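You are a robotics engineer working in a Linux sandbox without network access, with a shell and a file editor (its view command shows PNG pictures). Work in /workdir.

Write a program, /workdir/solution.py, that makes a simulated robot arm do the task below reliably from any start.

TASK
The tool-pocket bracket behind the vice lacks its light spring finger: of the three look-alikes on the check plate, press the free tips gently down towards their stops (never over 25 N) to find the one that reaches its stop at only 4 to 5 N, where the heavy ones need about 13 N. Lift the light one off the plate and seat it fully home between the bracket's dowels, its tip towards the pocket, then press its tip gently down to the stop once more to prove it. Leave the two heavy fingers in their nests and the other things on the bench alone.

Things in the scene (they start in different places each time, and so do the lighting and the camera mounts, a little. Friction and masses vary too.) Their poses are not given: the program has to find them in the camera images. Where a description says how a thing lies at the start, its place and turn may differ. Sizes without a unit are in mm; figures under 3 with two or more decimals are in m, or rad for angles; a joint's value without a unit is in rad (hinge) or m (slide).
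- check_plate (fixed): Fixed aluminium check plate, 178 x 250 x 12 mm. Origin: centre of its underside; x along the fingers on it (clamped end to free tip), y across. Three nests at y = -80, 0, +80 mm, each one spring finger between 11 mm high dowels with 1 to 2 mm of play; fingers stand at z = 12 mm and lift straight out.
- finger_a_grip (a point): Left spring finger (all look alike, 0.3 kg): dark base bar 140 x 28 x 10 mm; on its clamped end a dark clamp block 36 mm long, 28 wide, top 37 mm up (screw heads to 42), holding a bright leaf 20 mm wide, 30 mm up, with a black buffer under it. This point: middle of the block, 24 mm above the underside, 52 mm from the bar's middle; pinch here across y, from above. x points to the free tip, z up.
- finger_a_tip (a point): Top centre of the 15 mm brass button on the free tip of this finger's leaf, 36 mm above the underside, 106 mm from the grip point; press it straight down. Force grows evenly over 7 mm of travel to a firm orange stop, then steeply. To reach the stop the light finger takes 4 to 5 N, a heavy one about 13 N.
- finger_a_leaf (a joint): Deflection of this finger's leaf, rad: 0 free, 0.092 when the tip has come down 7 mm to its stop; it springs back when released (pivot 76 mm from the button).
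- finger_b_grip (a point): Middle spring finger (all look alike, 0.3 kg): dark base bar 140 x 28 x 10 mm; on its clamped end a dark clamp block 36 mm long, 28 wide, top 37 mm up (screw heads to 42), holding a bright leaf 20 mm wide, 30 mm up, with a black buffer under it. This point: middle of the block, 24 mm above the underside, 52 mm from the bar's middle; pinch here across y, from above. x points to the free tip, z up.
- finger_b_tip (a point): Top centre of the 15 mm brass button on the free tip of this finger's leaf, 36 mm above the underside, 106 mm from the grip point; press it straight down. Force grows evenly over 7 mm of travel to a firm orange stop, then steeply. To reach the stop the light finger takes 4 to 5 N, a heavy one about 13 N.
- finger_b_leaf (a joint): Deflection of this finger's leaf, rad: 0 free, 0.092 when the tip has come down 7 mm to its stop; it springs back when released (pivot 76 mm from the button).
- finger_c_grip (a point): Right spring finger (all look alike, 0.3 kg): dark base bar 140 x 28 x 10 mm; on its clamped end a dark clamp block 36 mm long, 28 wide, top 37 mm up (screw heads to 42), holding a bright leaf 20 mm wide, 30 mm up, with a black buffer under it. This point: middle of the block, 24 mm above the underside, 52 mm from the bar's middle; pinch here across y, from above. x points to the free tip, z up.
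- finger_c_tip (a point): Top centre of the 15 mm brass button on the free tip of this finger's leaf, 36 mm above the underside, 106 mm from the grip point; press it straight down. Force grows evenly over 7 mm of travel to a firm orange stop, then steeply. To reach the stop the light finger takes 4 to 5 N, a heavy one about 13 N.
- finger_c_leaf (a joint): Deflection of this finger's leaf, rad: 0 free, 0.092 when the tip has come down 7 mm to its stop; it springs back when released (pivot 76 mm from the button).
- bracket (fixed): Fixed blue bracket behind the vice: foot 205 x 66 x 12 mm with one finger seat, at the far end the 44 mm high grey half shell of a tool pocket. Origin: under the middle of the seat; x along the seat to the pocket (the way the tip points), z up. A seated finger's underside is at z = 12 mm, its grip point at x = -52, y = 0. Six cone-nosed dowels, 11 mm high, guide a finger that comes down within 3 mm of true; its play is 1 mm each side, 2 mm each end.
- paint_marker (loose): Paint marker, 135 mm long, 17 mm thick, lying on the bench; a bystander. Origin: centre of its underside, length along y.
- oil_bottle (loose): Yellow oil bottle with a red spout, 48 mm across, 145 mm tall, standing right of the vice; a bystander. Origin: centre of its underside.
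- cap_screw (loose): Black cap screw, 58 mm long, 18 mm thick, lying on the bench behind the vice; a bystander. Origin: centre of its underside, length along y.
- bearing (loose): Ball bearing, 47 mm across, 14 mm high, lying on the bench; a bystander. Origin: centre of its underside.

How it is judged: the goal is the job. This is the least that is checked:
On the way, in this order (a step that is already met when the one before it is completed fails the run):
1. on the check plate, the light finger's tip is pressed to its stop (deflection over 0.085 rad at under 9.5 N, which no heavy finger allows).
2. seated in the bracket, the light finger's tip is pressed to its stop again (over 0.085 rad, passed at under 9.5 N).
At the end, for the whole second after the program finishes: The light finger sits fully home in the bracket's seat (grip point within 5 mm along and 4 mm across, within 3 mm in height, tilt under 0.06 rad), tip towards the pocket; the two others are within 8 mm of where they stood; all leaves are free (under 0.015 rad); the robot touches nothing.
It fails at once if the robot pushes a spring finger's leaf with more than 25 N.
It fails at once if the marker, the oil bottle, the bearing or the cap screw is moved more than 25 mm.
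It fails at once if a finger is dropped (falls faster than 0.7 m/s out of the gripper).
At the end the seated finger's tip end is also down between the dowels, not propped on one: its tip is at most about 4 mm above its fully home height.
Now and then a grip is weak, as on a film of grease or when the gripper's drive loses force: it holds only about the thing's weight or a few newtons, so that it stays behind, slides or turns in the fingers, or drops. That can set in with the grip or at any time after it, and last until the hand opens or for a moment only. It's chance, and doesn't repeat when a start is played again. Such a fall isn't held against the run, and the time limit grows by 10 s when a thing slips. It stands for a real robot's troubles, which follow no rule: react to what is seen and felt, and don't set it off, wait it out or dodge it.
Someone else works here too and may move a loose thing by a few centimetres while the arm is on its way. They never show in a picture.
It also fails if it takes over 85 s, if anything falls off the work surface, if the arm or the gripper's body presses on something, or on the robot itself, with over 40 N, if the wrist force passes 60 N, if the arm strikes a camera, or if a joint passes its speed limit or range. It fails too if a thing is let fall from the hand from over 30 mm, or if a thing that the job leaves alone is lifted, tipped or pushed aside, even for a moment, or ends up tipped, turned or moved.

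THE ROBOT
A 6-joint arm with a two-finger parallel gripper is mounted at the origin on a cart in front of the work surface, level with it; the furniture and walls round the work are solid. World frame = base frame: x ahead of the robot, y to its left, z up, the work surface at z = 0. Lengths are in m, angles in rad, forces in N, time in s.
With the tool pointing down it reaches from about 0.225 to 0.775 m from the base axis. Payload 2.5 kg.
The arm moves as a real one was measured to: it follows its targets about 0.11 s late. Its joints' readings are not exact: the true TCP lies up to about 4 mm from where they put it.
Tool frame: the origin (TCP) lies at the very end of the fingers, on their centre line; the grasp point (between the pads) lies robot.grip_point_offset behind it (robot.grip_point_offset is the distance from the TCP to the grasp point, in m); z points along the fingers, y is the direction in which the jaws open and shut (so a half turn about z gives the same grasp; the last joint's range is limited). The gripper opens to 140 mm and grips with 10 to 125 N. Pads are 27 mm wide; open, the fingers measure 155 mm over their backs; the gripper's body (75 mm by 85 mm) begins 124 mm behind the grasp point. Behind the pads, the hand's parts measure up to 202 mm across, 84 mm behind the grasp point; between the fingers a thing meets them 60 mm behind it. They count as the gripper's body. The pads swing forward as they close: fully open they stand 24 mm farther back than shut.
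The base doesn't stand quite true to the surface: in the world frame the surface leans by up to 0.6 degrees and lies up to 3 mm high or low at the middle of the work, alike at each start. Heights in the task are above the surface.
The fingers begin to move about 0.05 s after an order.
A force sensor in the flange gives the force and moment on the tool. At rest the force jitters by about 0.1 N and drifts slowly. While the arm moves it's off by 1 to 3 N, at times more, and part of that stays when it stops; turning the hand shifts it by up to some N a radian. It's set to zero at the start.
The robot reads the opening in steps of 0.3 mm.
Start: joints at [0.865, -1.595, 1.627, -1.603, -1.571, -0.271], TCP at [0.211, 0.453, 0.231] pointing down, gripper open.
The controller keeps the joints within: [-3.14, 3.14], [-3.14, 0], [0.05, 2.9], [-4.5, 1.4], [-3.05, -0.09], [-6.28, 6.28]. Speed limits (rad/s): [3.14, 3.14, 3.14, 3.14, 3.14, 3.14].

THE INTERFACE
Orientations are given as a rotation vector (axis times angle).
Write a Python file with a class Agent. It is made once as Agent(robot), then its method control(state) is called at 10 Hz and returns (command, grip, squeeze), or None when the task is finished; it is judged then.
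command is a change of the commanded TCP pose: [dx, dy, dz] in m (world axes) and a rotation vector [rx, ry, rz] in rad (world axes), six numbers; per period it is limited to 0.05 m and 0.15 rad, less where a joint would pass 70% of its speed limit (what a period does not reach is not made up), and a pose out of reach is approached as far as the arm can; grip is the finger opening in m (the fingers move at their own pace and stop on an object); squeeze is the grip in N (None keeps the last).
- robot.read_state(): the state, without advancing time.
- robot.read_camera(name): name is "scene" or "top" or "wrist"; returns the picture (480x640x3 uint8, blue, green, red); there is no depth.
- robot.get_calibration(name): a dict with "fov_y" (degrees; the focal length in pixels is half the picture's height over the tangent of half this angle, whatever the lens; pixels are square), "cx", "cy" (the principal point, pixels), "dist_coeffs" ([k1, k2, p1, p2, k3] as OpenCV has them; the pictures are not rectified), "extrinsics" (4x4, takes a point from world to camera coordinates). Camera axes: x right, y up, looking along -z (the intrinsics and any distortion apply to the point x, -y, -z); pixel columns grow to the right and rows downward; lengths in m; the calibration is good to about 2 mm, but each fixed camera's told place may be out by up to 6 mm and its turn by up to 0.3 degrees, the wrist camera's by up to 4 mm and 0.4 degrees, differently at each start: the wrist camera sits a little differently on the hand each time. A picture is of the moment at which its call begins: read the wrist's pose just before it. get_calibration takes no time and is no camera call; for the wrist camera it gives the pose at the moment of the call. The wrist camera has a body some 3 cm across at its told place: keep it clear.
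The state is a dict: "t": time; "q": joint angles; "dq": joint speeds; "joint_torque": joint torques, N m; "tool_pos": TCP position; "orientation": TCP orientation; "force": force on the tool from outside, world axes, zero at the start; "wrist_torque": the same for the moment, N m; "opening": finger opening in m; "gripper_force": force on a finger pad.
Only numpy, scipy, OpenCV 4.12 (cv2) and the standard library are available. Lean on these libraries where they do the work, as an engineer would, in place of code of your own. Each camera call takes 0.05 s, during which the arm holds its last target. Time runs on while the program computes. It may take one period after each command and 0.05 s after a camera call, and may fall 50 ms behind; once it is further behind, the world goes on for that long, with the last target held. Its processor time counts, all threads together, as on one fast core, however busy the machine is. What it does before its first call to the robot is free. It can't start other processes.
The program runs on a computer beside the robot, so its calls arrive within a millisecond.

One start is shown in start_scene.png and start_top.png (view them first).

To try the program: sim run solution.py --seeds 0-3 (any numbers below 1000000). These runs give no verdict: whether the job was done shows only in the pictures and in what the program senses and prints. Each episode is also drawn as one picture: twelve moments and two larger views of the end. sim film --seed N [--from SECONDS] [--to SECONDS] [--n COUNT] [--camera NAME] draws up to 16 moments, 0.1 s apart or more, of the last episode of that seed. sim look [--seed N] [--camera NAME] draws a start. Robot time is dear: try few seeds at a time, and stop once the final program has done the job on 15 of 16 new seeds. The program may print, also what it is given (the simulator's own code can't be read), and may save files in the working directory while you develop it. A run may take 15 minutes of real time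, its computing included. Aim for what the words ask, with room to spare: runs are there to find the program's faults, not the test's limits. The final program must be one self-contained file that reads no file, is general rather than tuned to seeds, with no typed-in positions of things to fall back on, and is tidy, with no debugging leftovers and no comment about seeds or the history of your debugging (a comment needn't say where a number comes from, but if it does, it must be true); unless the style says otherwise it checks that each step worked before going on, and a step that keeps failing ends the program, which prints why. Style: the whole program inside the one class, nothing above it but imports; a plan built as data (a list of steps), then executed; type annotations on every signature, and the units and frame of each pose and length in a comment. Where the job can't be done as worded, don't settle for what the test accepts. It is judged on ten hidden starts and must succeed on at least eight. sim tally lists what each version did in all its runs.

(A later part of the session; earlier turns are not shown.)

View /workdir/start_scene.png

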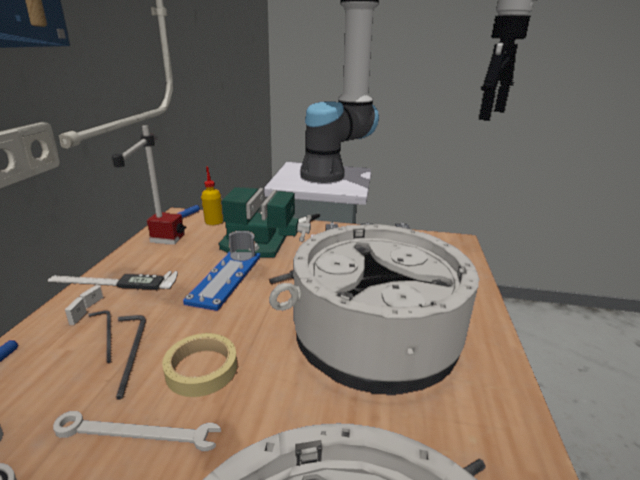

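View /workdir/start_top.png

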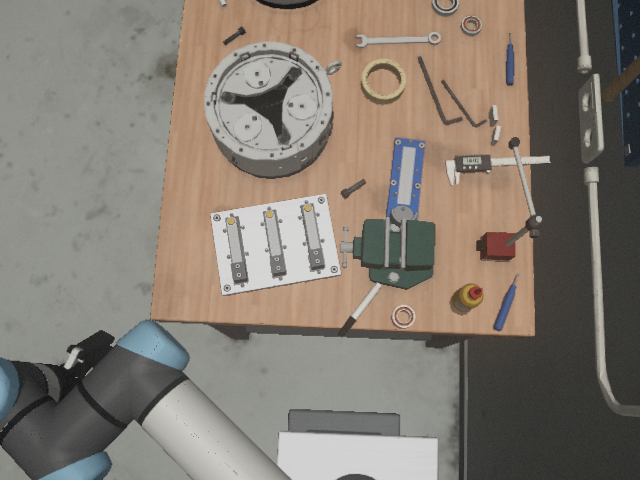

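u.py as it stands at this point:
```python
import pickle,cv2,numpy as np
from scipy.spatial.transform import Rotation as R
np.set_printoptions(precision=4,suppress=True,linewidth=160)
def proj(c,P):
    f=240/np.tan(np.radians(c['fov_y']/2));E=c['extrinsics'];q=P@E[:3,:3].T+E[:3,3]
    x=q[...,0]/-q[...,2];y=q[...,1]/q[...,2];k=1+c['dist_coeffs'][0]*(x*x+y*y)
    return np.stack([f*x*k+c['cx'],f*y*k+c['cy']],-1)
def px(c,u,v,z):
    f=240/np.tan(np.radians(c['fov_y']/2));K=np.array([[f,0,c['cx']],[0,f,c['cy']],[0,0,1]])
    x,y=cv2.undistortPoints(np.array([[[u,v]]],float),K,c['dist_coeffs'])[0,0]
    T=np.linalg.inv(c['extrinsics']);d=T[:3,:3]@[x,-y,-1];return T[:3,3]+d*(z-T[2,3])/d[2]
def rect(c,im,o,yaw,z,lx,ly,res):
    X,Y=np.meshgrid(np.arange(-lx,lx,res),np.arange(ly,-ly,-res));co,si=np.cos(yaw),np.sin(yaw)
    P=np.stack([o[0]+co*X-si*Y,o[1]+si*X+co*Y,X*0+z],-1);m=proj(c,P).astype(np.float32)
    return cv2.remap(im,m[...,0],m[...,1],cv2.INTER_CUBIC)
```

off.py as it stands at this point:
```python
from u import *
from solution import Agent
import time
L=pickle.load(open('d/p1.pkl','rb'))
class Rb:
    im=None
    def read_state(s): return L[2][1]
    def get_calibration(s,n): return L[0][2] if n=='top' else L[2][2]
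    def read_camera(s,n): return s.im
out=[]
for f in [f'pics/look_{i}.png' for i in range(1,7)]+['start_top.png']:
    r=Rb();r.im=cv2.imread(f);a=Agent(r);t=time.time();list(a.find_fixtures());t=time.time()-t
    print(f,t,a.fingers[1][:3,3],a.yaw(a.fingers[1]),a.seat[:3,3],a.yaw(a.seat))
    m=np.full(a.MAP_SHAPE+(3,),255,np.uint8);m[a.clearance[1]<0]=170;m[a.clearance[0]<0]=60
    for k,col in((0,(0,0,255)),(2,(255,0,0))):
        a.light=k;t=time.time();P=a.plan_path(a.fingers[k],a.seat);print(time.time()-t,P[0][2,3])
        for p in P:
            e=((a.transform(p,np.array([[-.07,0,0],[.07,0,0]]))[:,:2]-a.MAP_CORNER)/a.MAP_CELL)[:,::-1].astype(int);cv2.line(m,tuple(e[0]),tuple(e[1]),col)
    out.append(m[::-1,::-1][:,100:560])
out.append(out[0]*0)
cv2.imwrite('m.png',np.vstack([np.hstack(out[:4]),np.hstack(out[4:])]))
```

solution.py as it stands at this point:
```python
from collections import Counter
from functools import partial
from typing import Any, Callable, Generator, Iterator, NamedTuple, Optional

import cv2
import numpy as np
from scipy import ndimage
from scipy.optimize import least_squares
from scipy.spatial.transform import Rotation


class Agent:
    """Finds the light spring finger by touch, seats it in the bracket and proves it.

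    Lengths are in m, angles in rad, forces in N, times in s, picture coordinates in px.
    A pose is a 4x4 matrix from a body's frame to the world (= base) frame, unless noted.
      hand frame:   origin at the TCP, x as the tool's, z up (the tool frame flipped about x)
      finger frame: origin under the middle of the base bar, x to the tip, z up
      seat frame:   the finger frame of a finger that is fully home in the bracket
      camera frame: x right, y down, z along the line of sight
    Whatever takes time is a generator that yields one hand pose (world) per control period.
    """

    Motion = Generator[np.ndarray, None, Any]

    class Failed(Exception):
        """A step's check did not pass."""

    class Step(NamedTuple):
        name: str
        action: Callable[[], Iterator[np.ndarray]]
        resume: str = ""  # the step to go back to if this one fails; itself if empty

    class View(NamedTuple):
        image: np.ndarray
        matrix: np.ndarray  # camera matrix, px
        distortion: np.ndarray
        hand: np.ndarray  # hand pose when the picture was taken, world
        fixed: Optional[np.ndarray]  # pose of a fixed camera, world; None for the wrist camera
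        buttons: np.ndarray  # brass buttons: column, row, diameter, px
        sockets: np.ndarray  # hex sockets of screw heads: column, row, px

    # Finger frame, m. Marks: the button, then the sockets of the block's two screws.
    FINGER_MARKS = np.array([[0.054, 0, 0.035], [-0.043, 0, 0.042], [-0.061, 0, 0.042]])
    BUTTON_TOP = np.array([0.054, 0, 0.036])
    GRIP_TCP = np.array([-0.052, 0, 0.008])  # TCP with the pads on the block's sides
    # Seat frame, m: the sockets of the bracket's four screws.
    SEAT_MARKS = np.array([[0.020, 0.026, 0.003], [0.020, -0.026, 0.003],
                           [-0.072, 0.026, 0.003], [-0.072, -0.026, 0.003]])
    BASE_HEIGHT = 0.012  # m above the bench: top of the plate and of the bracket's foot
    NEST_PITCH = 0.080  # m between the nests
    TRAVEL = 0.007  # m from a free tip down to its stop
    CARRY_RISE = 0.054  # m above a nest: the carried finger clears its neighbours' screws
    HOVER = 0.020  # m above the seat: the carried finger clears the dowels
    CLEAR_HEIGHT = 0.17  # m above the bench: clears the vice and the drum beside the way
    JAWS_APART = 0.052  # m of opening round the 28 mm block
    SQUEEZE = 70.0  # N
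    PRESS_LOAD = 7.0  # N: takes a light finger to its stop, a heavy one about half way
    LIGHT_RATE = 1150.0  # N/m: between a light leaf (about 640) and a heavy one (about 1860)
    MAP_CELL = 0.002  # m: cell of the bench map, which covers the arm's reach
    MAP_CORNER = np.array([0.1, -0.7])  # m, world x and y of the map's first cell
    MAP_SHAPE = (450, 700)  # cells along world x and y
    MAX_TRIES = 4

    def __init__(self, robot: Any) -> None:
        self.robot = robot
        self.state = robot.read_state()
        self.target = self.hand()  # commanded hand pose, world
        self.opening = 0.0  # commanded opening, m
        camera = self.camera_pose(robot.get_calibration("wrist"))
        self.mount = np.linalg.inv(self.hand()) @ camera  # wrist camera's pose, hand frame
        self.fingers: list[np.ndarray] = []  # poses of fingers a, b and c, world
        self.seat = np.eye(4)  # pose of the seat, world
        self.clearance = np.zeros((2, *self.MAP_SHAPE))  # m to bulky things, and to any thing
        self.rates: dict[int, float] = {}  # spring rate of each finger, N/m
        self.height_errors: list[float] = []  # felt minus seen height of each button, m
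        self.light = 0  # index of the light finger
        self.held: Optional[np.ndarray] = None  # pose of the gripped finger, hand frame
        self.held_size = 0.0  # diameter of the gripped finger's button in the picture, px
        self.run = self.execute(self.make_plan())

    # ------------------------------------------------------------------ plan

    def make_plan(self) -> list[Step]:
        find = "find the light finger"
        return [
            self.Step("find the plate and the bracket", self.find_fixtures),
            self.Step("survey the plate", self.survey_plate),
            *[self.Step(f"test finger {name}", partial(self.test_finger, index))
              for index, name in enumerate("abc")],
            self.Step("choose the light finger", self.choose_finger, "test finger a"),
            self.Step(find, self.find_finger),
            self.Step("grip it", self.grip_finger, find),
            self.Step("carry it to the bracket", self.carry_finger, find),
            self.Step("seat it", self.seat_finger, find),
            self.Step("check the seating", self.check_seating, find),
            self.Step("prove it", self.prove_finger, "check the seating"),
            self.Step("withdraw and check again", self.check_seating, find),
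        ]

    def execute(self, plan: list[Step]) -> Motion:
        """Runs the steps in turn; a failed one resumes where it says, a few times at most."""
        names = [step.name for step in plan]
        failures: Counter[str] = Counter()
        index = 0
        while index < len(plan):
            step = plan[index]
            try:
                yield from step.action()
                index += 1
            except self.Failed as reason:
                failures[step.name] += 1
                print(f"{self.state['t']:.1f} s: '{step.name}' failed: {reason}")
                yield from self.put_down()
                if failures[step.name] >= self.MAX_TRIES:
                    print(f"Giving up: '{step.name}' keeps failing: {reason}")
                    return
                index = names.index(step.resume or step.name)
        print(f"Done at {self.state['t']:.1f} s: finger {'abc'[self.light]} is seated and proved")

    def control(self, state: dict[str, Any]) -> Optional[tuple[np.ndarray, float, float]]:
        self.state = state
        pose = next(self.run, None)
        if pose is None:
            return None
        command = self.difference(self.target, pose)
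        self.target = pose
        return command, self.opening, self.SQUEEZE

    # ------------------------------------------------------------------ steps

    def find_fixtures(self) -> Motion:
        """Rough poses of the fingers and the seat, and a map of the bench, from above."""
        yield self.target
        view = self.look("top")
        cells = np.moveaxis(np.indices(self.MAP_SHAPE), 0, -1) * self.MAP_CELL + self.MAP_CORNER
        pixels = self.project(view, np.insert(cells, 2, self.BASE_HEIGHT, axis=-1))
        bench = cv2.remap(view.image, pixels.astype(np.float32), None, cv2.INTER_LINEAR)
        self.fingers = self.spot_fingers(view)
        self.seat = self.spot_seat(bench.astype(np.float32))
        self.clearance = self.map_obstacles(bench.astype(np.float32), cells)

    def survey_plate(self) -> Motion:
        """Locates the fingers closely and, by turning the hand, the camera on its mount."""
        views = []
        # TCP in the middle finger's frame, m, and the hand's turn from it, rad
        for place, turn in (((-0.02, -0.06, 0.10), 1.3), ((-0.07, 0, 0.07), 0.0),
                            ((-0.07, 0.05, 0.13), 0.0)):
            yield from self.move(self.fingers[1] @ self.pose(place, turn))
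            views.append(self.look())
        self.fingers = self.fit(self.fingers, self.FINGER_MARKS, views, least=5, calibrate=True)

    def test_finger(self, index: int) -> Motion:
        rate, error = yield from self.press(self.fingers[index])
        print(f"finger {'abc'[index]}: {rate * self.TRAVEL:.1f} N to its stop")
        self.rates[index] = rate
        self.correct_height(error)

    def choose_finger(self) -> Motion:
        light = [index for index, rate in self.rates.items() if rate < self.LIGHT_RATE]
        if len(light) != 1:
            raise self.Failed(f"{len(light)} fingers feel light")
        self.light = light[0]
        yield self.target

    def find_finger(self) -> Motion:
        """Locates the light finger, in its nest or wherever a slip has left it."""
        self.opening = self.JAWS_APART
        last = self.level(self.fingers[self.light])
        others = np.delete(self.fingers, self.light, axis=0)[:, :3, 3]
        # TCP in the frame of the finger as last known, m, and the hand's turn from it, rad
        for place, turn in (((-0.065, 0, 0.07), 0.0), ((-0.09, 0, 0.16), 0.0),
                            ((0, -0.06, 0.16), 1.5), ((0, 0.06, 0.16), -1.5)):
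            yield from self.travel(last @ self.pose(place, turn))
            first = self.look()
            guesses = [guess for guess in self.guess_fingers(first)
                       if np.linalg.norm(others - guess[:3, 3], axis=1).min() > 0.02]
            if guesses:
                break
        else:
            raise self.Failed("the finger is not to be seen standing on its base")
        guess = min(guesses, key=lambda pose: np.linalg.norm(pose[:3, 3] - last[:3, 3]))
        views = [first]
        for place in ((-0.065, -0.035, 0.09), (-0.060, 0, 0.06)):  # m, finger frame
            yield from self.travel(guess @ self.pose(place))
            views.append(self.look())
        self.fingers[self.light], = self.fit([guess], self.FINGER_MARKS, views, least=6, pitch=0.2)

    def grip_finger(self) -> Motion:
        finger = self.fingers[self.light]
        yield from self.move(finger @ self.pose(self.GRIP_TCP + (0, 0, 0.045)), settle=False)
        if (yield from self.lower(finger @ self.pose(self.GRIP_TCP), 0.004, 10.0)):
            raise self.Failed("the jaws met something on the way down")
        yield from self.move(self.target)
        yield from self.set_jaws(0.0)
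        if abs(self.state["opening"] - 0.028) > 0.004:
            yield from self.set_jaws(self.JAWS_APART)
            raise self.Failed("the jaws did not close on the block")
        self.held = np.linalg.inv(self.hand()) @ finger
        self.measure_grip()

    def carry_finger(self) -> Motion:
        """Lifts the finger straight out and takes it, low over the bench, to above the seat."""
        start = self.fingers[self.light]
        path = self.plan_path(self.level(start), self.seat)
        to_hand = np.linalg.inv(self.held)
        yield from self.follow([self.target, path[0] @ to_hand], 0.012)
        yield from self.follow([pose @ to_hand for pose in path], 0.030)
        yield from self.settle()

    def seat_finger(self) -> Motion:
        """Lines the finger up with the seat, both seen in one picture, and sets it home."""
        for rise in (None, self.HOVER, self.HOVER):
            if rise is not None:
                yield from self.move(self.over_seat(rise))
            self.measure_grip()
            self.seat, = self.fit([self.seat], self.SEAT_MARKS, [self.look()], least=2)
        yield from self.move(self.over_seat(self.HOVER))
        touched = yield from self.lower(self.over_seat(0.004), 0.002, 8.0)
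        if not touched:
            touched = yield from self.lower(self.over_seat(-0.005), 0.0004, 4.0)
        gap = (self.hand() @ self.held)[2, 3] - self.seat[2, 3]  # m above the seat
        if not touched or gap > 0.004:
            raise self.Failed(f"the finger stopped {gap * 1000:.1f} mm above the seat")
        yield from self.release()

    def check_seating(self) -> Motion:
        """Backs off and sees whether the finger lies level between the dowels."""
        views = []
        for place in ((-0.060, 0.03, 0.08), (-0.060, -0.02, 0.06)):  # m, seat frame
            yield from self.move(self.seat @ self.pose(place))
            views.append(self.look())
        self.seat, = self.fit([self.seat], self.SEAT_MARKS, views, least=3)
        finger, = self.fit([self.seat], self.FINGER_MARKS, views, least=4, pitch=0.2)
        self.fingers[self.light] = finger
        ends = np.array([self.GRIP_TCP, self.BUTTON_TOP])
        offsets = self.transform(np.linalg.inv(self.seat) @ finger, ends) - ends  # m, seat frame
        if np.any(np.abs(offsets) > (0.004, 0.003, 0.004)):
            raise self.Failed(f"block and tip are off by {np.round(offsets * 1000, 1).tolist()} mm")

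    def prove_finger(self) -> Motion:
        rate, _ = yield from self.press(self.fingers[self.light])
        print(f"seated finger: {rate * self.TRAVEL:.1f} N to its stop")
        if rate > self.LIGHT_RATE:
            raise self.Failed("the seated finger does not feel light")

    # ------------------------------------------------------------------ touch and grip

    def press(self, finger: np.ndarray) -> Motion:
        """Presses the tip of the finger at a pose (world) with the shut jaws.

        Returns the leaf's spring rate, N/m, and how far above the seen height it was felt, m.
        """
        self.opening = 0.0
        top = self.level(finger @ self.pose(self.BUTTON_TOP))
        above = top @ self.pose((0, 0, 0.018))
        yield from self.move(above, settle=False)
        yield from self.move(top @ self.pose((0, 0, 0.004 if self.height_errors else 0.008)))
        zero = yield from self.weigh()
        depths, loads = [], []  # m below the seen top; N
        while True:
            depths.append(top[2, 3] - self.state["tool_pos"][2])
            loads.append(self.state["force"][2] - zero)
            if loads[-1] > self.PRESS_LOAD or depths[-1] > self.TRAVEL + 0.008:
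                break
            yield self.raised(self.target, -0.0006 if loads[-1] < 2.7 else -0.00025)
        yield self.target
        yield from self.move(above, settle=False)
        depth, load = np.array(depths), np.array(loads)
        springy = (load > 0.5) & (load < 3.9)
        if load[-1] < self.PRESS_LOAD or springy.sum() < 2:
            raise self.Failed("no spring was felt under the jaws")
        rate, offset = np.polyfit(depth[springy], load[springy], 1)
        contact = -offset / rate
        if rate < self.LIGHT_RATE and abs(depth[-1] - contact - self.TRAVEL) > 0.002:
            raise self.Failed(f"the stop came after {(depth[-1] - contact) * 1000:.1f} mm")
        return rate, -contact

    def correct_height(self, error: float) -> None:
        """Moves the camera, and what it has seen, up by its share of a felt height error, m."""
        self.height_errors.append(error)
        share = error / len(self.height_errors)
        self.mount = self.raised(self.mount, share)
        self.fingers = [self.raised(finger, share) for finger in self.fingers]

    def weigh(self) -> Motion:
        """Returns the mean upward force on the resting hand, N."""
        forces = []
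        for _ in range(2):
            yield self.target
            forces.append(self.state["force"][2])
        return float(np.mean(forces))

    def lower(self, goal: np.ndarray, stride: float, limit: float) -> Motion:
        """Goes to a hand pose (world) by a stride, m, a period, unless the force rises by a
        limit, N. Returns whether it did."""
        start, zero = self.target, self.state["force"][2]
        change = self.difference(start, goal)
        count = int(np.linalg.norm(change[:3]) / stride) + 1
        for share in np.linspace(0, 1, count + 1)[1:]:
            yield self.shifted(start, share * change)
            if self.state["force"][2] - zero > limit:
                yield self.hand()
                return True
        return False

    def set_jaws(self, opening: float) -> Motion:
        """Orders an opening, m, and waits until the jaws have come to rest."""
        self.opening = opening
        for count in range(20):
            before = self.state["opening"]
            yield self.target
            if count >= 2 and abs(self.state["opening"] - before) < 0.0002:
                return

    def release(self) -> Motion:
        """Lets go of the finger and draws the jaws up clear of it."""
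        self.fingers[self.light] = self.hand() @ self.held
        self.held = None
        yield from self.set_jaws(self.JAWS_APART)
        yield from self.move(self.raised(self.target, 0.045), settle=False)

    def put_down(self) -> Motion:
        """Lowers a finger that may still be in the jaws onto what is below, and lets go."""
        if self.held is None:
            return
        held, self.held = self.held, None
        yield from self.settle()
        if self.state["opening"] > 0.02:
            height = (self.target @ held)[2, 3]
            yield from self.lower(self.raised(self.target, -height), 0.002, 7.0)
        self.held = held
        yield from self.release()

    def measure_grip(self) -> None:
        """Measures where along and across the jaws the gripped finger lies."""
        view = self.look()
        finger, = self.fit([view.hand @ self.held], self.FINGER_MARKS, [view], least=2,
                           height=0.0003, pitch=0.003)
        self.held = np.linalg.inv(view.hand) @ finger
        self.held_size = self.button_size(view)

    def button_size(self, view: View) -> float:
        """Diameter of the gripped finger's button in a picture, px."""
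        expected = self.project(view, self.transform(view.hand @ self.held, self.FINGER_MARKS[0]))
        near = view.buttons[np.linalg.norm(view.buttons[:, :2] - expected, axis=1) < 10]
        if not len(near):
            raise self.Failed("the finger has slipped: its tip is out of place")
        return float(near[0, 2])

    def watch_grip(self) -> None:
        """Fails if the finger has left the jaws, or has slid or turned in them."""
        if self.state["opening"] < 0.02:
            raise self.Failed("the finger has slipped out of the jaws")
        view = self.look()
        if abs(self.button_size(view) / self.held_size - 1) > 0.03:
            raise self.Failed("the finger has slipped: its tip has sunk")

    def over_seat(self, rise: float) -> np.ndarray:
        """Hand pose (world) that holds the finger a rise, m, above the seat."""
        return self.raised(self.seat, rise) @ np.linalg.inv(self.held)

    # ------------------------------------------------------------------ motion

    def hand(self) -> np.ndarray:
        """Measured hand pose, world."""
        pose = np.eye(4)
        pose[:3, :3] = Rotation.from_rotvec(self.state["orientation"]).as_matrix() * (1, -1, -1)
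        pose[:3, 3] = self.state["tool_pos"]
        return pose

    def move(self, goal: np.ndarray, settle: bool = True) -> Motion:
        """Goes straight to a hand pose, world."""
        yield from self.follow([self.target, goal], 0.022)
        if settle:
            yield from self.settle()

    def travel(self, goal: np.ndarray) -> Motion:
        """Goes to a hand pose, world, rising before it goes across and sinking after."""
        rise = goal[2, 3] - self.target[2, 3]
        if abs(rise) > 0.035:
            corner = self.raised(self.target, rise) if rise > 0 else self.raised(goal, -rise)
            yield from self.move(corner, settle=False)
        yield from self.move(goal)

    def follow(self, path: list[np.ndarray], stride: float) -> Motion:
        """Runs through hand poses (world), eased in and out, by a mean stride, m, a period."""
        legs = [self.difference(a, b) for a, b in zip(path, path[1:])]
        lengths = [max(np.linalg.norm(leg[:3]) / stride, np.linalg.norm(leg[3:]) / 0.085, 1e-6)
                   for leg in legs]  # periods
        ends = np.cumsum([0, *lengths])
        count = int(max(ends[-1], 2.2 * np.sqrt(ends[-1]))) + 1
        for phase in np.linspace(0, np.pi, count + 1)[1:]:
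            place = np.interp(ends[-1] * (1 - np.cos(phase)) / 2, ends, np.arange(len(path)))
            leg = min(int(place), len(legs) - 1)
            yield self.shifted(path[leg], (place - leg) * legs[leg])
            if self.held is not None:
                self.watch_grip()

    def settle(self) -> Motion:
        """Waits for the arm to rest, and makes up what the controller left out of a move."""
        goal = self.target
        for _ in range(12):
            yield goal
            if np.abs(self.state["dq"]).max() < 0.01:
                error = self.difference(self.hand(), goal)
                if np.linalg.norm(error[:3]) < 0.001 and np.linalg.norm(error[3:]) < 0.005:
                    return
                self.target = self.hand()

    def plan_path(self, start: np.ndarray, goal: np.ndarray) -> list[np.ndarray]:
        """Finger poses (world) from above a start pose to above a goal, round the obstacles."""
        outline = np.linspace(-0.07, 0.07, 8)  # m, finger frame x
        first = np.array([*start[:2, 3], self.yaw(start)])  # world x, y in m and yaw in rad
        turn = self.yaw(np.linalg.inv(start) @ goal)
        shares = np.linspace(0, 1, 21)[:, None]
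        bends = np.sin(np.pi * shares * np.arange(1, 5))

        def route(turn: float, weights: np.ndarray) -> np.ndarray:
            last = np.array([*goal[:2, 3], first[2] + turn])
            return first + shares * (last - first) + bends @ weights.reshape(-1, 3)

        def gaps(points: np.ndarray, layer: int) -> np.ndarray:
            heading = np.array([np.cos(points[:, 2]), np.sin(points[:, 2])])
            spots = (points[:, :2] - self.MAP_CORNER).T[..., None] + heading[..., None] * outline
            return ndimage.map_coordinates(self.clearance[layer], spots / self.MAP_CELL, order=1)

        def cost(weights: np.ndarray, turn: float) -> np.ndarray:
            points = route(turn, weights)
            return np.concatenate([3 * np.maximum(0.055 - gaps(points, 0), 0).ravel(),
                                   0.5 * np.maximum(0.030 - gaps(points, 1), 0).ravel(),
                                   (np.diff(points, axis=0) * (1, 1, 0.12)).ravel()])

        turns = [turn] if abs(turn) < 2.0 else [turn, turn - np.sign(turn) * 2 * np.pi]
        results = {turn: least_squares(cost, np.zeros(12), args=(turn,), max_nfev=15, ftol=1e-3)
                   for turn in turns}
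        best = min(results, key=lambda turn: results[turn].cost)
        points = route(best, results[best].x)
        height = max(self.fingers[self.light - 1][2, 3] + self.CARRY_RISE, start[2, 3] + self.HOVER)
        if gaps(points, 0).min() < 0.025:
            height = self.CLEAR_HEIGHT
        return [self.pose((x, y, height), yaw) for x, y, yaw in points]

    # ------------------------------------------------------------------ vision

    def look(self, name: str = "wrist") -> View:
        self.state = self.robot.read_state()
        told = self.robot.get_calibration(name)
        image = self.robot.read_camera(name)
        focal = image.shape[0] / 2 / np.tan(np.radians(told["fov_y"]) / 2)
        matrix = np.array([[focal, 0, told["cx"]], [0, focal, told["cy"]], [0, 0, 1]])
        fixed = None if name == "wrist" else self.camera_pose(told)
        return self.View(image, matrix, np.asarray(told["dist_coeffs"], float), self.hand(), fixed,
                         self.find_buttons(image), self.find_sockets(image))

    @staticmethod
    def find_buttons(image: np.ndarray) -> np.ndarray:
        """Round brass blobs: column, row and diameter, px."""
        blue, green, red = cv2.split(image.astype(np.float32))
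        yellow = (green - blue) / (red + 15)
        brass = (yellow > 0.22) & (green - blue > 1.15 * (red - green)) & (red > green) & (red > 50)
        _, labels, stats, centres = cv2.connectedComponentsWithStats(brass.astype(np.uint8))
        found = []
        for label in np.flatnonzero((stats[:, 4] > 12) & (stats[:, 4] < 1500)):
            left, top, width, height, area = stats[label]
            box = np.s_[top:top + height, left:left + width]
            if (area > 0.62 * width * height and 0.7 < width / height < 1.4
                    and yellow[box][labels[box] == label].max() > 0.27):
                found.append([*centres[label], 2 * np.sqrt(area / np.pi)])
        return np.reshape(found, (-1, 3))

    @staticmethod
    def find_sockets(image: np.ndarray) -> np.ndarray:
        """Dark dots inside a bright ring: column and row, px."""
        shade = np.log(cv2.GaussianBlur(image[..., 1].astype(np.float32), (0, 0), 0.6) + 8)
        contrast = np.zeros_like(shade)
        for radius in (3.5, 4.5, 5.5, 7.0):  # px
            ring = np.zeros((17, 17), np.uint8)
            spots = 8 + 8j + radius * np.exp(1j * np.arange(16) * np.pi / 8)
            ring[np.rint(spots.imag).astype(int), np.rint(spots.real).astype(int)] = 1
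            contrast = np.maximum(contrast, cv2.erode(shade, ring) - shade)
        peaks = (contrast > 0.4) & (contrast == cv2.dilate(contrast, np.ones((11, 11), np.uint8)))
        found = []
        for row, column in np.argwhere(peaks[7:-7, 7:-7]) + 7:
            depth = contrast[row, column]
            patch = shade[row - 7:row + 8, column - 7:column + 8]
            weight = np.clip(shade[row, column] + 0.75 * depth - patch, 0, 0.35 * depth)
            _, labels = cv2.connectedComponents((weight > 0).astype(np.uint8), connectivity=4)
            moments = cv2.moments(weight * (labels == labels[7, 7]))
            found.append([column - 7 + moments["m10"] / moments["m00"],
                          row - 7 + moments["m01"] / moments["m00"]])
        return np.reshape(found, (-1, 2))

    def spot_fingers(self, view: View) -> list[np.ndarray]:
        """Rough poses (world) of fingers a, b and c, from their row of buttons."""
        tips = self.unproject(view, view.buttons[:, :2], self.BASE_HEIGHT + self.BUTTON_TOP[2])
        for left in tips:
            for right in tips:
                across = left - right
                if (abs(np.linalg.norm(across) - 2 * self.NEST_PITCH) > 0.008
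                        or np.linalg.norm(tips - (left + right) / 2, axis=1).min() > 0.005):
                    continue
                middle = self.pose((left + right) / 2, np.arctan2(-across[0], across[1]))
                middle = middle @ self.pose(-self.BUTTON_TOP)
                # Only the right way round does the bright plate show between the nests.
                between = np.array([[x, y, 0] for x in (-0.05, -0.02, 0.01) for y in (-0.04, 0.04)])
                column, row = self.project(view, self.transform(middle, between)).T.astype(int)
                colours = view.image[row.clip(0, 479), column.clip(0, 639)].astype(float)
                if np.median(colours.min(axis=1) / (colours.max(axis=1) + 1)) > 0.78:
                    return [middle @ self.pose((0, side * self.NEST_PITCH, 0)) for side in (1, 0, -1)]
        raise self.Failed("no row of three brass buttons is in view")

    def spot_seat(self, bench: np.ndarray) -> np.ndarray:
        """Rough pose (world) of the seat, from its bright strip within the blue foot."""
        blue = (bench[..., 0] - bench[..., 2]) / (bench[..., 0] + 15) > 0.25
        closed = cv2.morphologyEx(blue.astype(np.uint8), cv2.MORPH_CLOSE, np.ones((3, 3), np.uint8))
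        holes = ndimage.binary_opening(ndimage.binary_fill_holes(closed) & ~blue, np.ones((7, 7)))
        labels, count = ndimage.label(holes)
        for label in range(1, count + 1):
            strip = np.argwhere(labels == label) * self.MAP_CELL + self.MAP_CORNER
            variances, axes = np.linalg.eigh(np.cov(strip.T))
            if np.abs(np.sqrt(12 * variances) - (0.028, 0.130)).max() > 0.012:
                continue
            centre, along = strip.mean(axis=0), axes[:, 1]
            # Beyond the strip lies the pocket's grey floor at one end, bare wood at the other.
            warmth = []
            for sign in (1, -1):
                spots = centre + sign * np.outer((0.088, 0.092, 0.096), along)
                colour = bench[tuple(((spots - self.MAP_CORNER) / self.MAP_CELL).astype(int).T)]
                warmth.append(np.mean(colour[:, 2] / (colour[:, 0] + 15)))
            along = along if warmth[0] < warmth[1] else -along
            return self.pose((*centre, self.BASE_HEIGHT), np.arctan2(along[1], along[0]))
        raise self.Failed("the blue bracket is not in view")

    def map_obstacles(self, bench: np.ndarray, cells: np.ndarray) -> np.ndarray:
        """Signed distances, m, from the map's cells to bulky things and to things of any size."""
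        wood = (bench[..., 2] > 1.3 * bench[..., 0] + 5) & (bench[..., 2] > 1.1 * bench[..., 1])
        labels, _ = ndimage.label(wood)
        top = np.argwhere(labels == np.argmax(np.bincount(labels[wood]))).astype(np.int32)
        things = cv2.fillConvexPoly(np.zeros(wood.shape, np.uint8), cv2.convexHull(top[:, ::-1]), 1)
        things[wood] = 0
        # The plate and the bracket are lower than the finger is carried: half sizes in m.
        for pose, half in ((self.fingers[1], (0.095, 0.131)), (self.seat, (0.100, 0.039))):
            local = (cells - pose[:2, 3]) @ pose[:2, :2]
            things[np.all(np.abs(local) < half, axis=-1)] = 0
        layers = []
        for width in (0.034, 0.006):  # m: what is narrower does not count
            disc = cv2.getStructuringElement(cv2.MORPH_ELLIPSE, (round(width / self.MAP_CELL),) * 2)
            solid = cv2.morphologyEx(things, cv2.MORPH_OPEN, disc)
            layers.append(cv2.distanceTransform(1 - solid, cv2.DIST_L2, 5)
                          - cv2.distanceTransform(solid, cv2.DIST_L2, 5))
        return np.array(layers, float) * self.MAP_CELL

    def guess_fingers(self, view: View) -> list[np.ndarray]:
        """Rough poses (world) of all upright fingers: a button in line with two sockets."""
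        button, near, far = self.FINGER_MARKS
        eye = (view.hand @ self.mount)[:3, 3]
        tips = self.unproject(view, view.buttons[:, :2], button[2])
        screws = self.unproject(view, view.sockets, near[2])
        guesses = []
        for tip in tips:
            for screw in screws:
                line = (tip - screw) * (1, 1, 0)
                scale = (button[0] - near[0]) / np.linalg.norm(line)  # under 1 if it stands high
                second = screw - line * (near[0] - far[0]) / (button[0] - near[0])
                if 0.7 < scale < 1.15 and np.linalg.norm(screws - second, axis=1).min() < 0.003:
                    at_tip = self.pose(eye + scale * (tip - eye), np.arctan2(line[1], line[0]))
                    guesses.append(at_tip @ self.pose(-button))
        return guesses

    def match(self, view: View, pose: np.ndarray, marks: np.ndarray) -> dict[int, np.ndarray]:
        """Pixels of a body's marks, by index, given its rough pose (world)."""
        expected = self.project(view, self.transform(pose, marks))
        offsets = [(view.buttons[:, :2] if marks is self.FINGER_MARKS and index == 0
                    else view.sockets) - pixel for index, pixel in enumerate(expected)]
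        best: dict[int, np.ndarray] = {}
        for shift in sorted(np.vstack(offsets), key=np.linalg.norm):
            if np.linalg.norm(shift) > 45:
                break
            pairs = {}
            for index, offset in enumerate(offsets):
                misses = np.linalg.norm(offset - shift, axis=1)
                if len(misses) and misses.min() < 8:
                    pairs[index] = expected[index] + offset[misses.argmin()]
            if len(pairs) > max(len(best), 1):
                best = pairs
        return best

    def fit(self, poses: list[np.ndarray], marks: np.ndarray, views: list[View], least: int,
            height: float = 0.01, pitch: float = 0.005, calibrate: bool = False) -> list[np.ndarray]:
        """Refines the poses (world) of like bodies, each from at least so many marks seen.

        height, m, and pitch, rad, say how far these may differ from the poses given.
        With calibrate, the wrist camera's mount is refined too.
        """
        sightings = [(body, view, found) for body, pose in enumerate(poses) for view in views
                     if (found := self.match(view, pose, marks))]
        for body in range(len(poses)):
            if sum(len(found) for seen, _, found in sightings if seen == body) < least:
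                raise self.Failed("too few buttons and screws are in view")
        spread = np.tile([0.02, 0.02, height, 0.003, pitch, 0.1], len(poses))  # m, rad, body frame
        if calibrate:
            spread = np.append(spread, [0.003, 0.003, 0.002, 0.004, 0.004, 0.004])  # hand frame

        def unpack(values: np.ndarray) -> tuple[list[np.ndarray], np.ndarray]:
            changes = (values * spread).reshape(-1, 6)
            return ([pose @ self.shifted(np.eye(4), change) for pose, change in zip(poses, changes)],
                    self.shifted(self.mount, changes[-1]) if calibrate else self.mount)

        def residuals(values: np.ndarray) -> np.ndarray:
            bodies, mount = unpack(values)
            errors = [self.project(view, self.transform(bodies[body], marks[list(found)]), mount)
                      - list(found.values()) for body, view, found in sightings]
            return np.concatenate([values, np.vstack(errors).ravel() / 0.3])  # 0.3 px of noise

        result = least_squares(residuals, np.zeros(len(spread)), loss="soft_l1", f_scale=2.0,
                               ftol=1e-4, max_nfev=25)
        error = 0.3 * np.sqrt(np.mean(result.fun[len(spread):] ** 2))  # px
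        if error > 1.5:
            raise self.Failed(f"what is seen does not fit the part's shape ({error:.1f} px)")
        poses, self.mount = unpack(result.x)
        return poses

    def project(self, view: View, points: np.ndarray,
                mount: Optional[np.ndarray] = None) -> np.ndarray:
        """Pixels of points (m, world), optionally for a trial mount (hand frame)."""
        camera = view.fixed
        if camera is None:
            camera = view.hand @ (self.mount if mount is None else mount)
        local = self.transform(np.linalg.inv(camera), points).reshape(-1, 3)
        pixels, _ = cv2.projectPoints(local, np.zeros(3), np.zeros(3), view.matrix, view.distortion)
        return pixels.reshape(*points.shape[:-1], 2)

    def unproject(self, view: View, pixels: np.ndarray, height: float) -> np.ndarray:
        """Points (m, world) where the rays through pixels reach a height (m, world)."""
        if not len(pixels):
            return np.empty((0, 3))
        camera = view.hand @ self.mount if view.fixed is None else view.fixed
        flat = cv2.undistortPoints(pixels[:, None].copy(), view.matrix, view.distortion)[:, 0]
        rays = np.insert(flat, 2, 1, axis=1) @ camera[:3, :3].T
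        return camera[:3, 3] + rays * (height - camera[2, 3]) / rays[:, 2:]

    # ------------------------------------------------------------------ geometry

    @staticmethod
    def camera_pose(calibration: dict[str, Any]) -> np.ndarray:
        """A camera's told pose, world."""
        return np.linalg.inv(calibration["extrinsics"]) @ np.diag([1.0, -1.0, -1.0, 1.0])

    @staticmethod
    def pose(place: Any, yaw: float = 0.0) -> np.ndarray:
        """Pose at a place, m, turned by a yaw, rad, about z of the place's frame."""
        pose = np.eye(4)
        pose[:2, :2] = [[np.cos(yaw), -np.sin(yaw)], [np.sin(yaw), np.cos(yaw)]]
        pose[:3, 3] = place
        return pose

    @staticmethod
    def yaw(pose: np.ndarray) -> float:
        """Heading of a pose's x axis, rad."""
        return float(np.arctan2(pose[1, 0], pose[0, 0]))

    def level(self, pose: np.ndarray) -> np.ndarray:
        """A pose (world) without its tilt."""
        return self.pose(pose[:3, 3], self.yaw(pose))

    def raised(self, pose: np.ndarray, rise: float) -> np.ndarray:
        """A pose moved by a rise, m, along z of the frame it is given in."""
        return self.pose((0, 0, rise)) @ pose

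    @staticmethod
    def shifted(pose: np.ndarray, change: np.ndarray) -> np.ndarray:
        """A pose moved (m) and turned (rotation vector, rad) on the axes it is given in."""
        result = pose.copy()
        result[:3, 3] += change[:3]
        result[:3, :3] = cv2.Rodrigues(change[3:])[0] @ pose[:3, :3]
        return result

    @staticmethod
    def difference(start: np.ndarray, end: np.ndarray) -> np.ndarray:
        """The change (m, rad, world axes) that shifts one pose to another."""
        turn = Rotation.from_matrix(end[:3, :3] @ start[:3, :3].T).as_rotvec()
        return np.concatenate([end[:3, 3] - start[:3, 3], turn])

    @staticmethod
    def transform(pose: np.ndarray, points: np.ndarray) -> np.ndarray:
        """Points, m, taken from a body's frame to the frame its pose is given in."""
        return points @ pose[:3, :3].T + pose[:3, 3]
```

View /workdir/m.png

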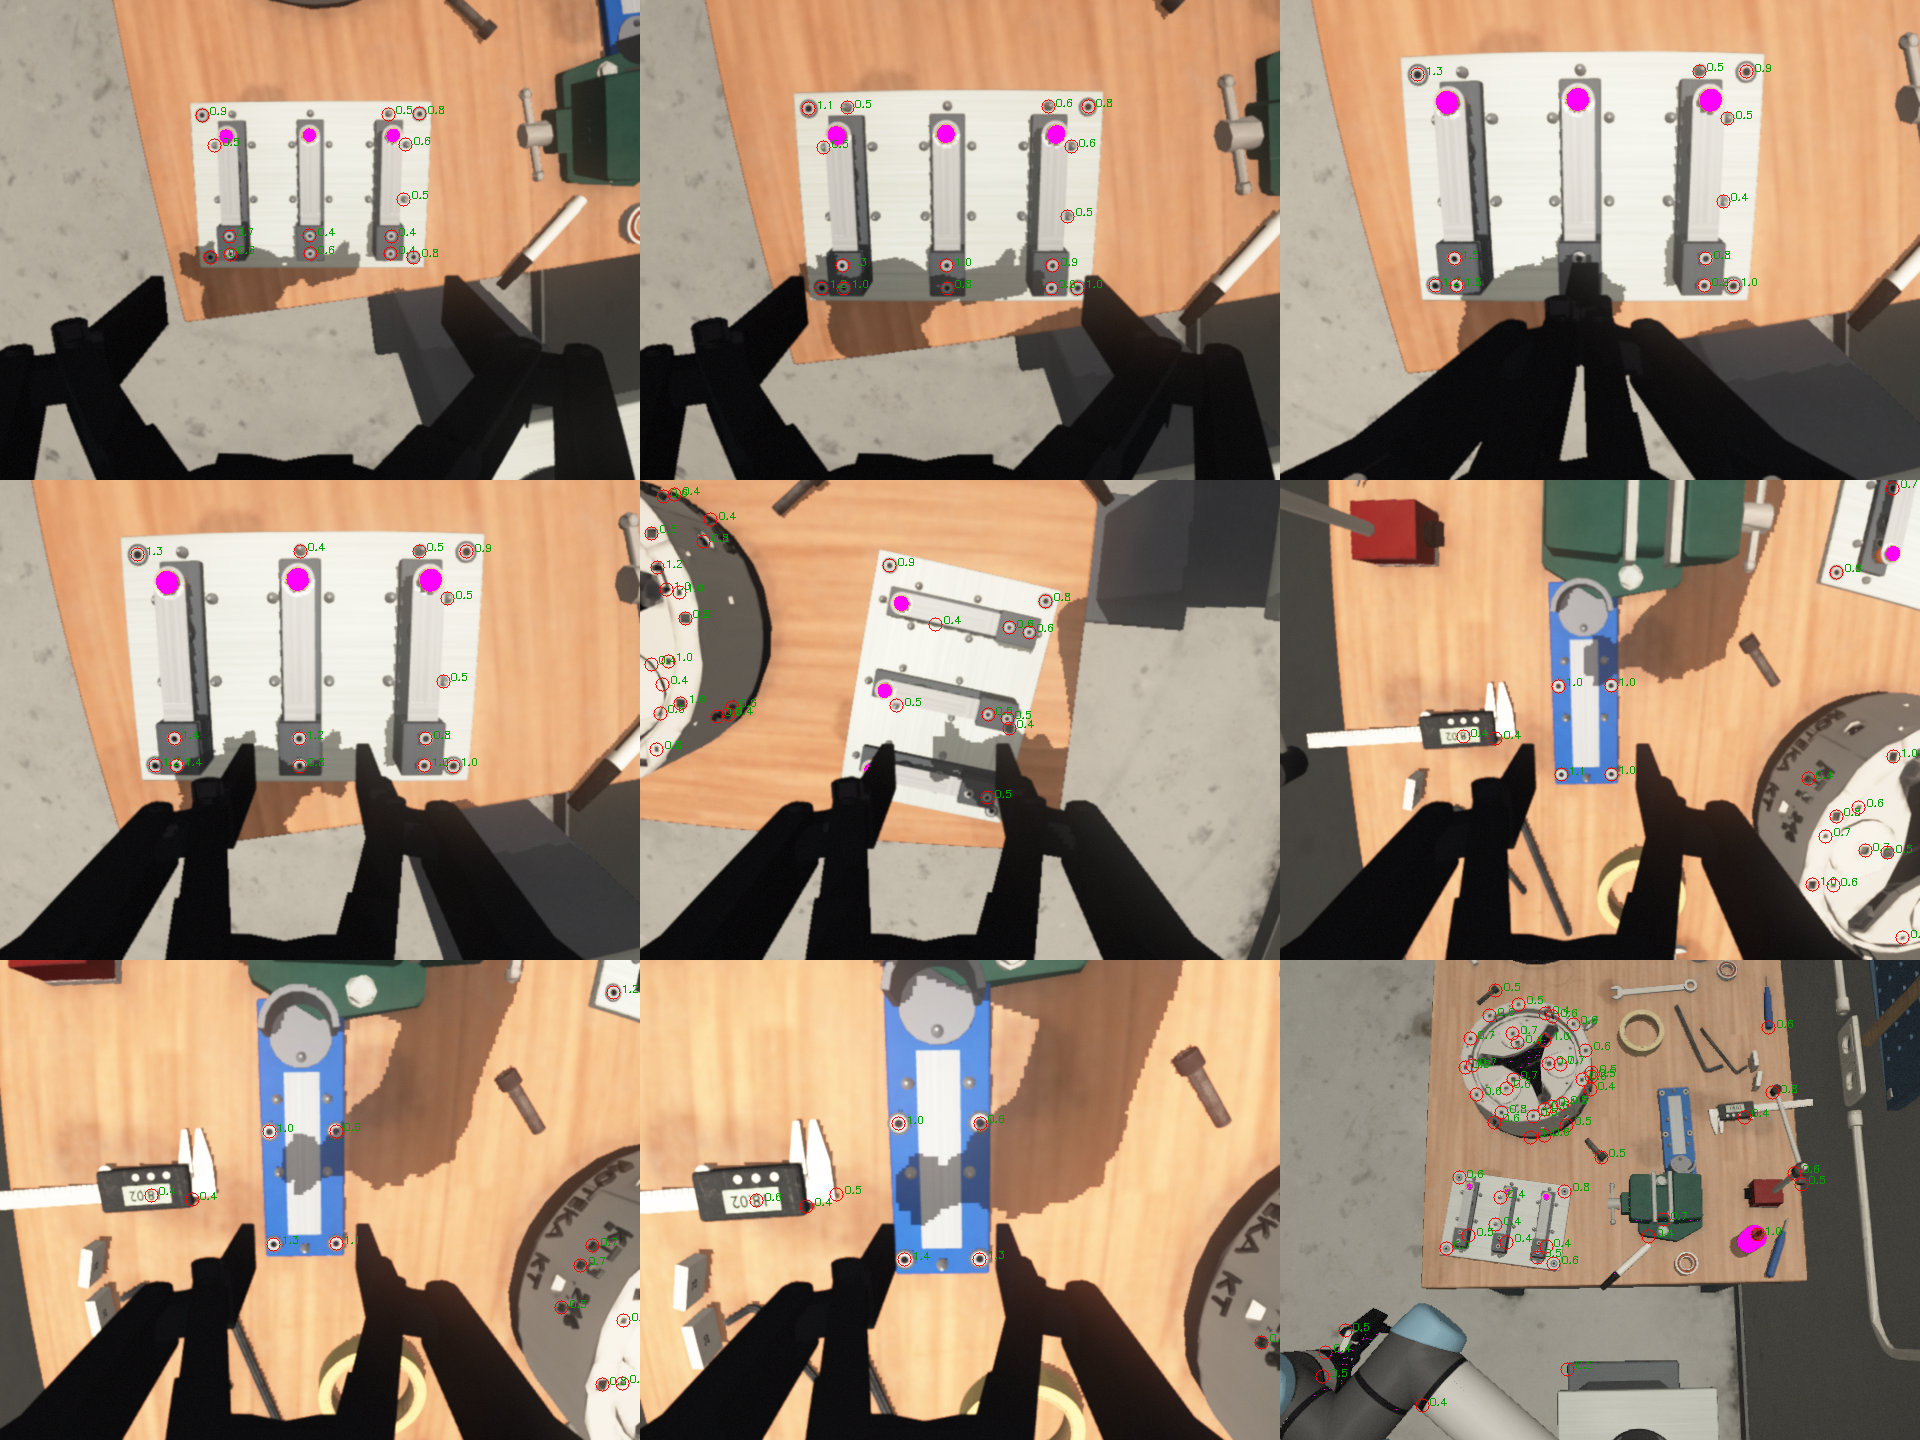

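```bash
cd /workdir; python3 -c "
from u import *
from solution import Agent
for i in range(1,7):
    im=cv2.imread(f'pics/look_{i}.png');b=Agent.find_buttons(im);print(i,b.round(1).tolist(),[im[int(v+.5),int(u+.5)].tolist() for u,v,_ in b], im[300,300])
im=cv2.imread('pics/look_5.png');print(im[237,201],im[238,239],im[260,220])
"
```

```text
1 [[188.7, 225.6, 6.7], [227.2, 230.8, 6.9], [266.0, 236.0, 6.9]] [[90, 154, 191], [90, 156, 192], [93, 158, 196]] [122 152 188]
2 [[194.1, 217.9, 6.7], [231.5, 222.5, 6.4], [269.4, 227.2, 6.7]] [[120, 195, 225], [114, 190, 224], [114, 188, 223]] [125 156 193]
3 [[268.8, 201.7, 6.2], [230.7, 206.3, 6.3], [193.0, 211.2, 6.5]] [[99, 165, 194], [96, 160, 191], [95, 159, 189]] [124 150 187]
4 [[216.1, 240.7, 7.0], [254.2, 248.6, 6.7], [292.4, 256.9, 6.8]] [[113, 192, 206], [114, 194, 206], [116, 194, 206]] [210 209 207]
5 [[201.7, 236.8, 6.5]] [[119, 200, 204]] [133 165 201]
6 [[217.3, 190.1, 6.5], [252.9, 201.8, 6.4], [288.7, 214.0, 6.6]] [[111, 174, 190], [116, 180, 191], [116, 181, 191]] [128 152 186]
[116 198 203] [116 200 203] [209 206 203]
```

```bash
cd /workdir; python3 - <<'E'
s=open('solution.py').read()
s=s.replace("""        brass = (yellow > 0.22) & (green - blue > 1.15 * (red - green)) & (red > green) & (red > 50)
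""","""        brass = ((yellow > 0.22) & (green - blue > 1.15 * (red - green))
                 & (red > 0.85 * green) & (red > 50))
""")
open('solution.py','w').write(s)
E
python3 off.py
```

View /workdir/m.png

```text
pics/look_1.png 0.39692068099975586 [0.4911 0.2701 0.012 ] -0.15283765480066103 [ 0.6921 -0.091   0.012 ] -3.097579731659224
0.03377938270568848 0.06600000000000004
0.02399277687072754 0.06600000000000004
pics/look_2.png 0.2709047794342041 [0.508  0.2607 0.012 ] -0.14287811175267132 [ 0.6699 -0.0728  0.012 ] -3.0235854294084934
0.03581976890563965 0.06600000000000004
0.046482086181640625 0.06600000000000004
pics/look_3.png 0.2684915065765381 [0.5415 0.2488 0.012 ] 0.11268617515412557 [ 0.6688 -0.1202  0.012 ] -3.1188017498466727
0.04062795639038086 0.06599999999999993
0.03505086898803711 0.06599999999999993
pics/look_4.png 0.25847744941711426 [0.454  0.2196 0.012 ] -0.2278318188831796 [ 0.6484 -0.0849  0.012 ] -2.9513748308844
0.0490260124206543 0.06600000000000004
0.04079031944274902 0.06600000000000004
pics/look_5.png 0.25181150436401367 [0.475  0.2389 0.012 ] -0.047793514510394465 [ 0.6543 -0.0803  0.012 ] -3.1131486656919978
0.04115414619445801 0.06600000000000004
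0.0358889102935791 0.06600000000000004
pics/look_6.png 0.2543947696685791 [0.553  0.2286 0.012 ] -0.34740961847290036 [ 0.665  -0.0979  0.012 ] 3.0551555010306264
0.0475771427154541 0.06600000000000004
0.042894601821899414 0.06600000000000004
start_top.png 0.3168046474456787 [0.5247 0.1689 0.012 ] 0.1565542470170016 [ 0.6674 -0.1106  0.012 ] 2.9953641248369967
0.042470455169677734 0.06600000000000004
0.04051971435546875 0.06600000000000004
```

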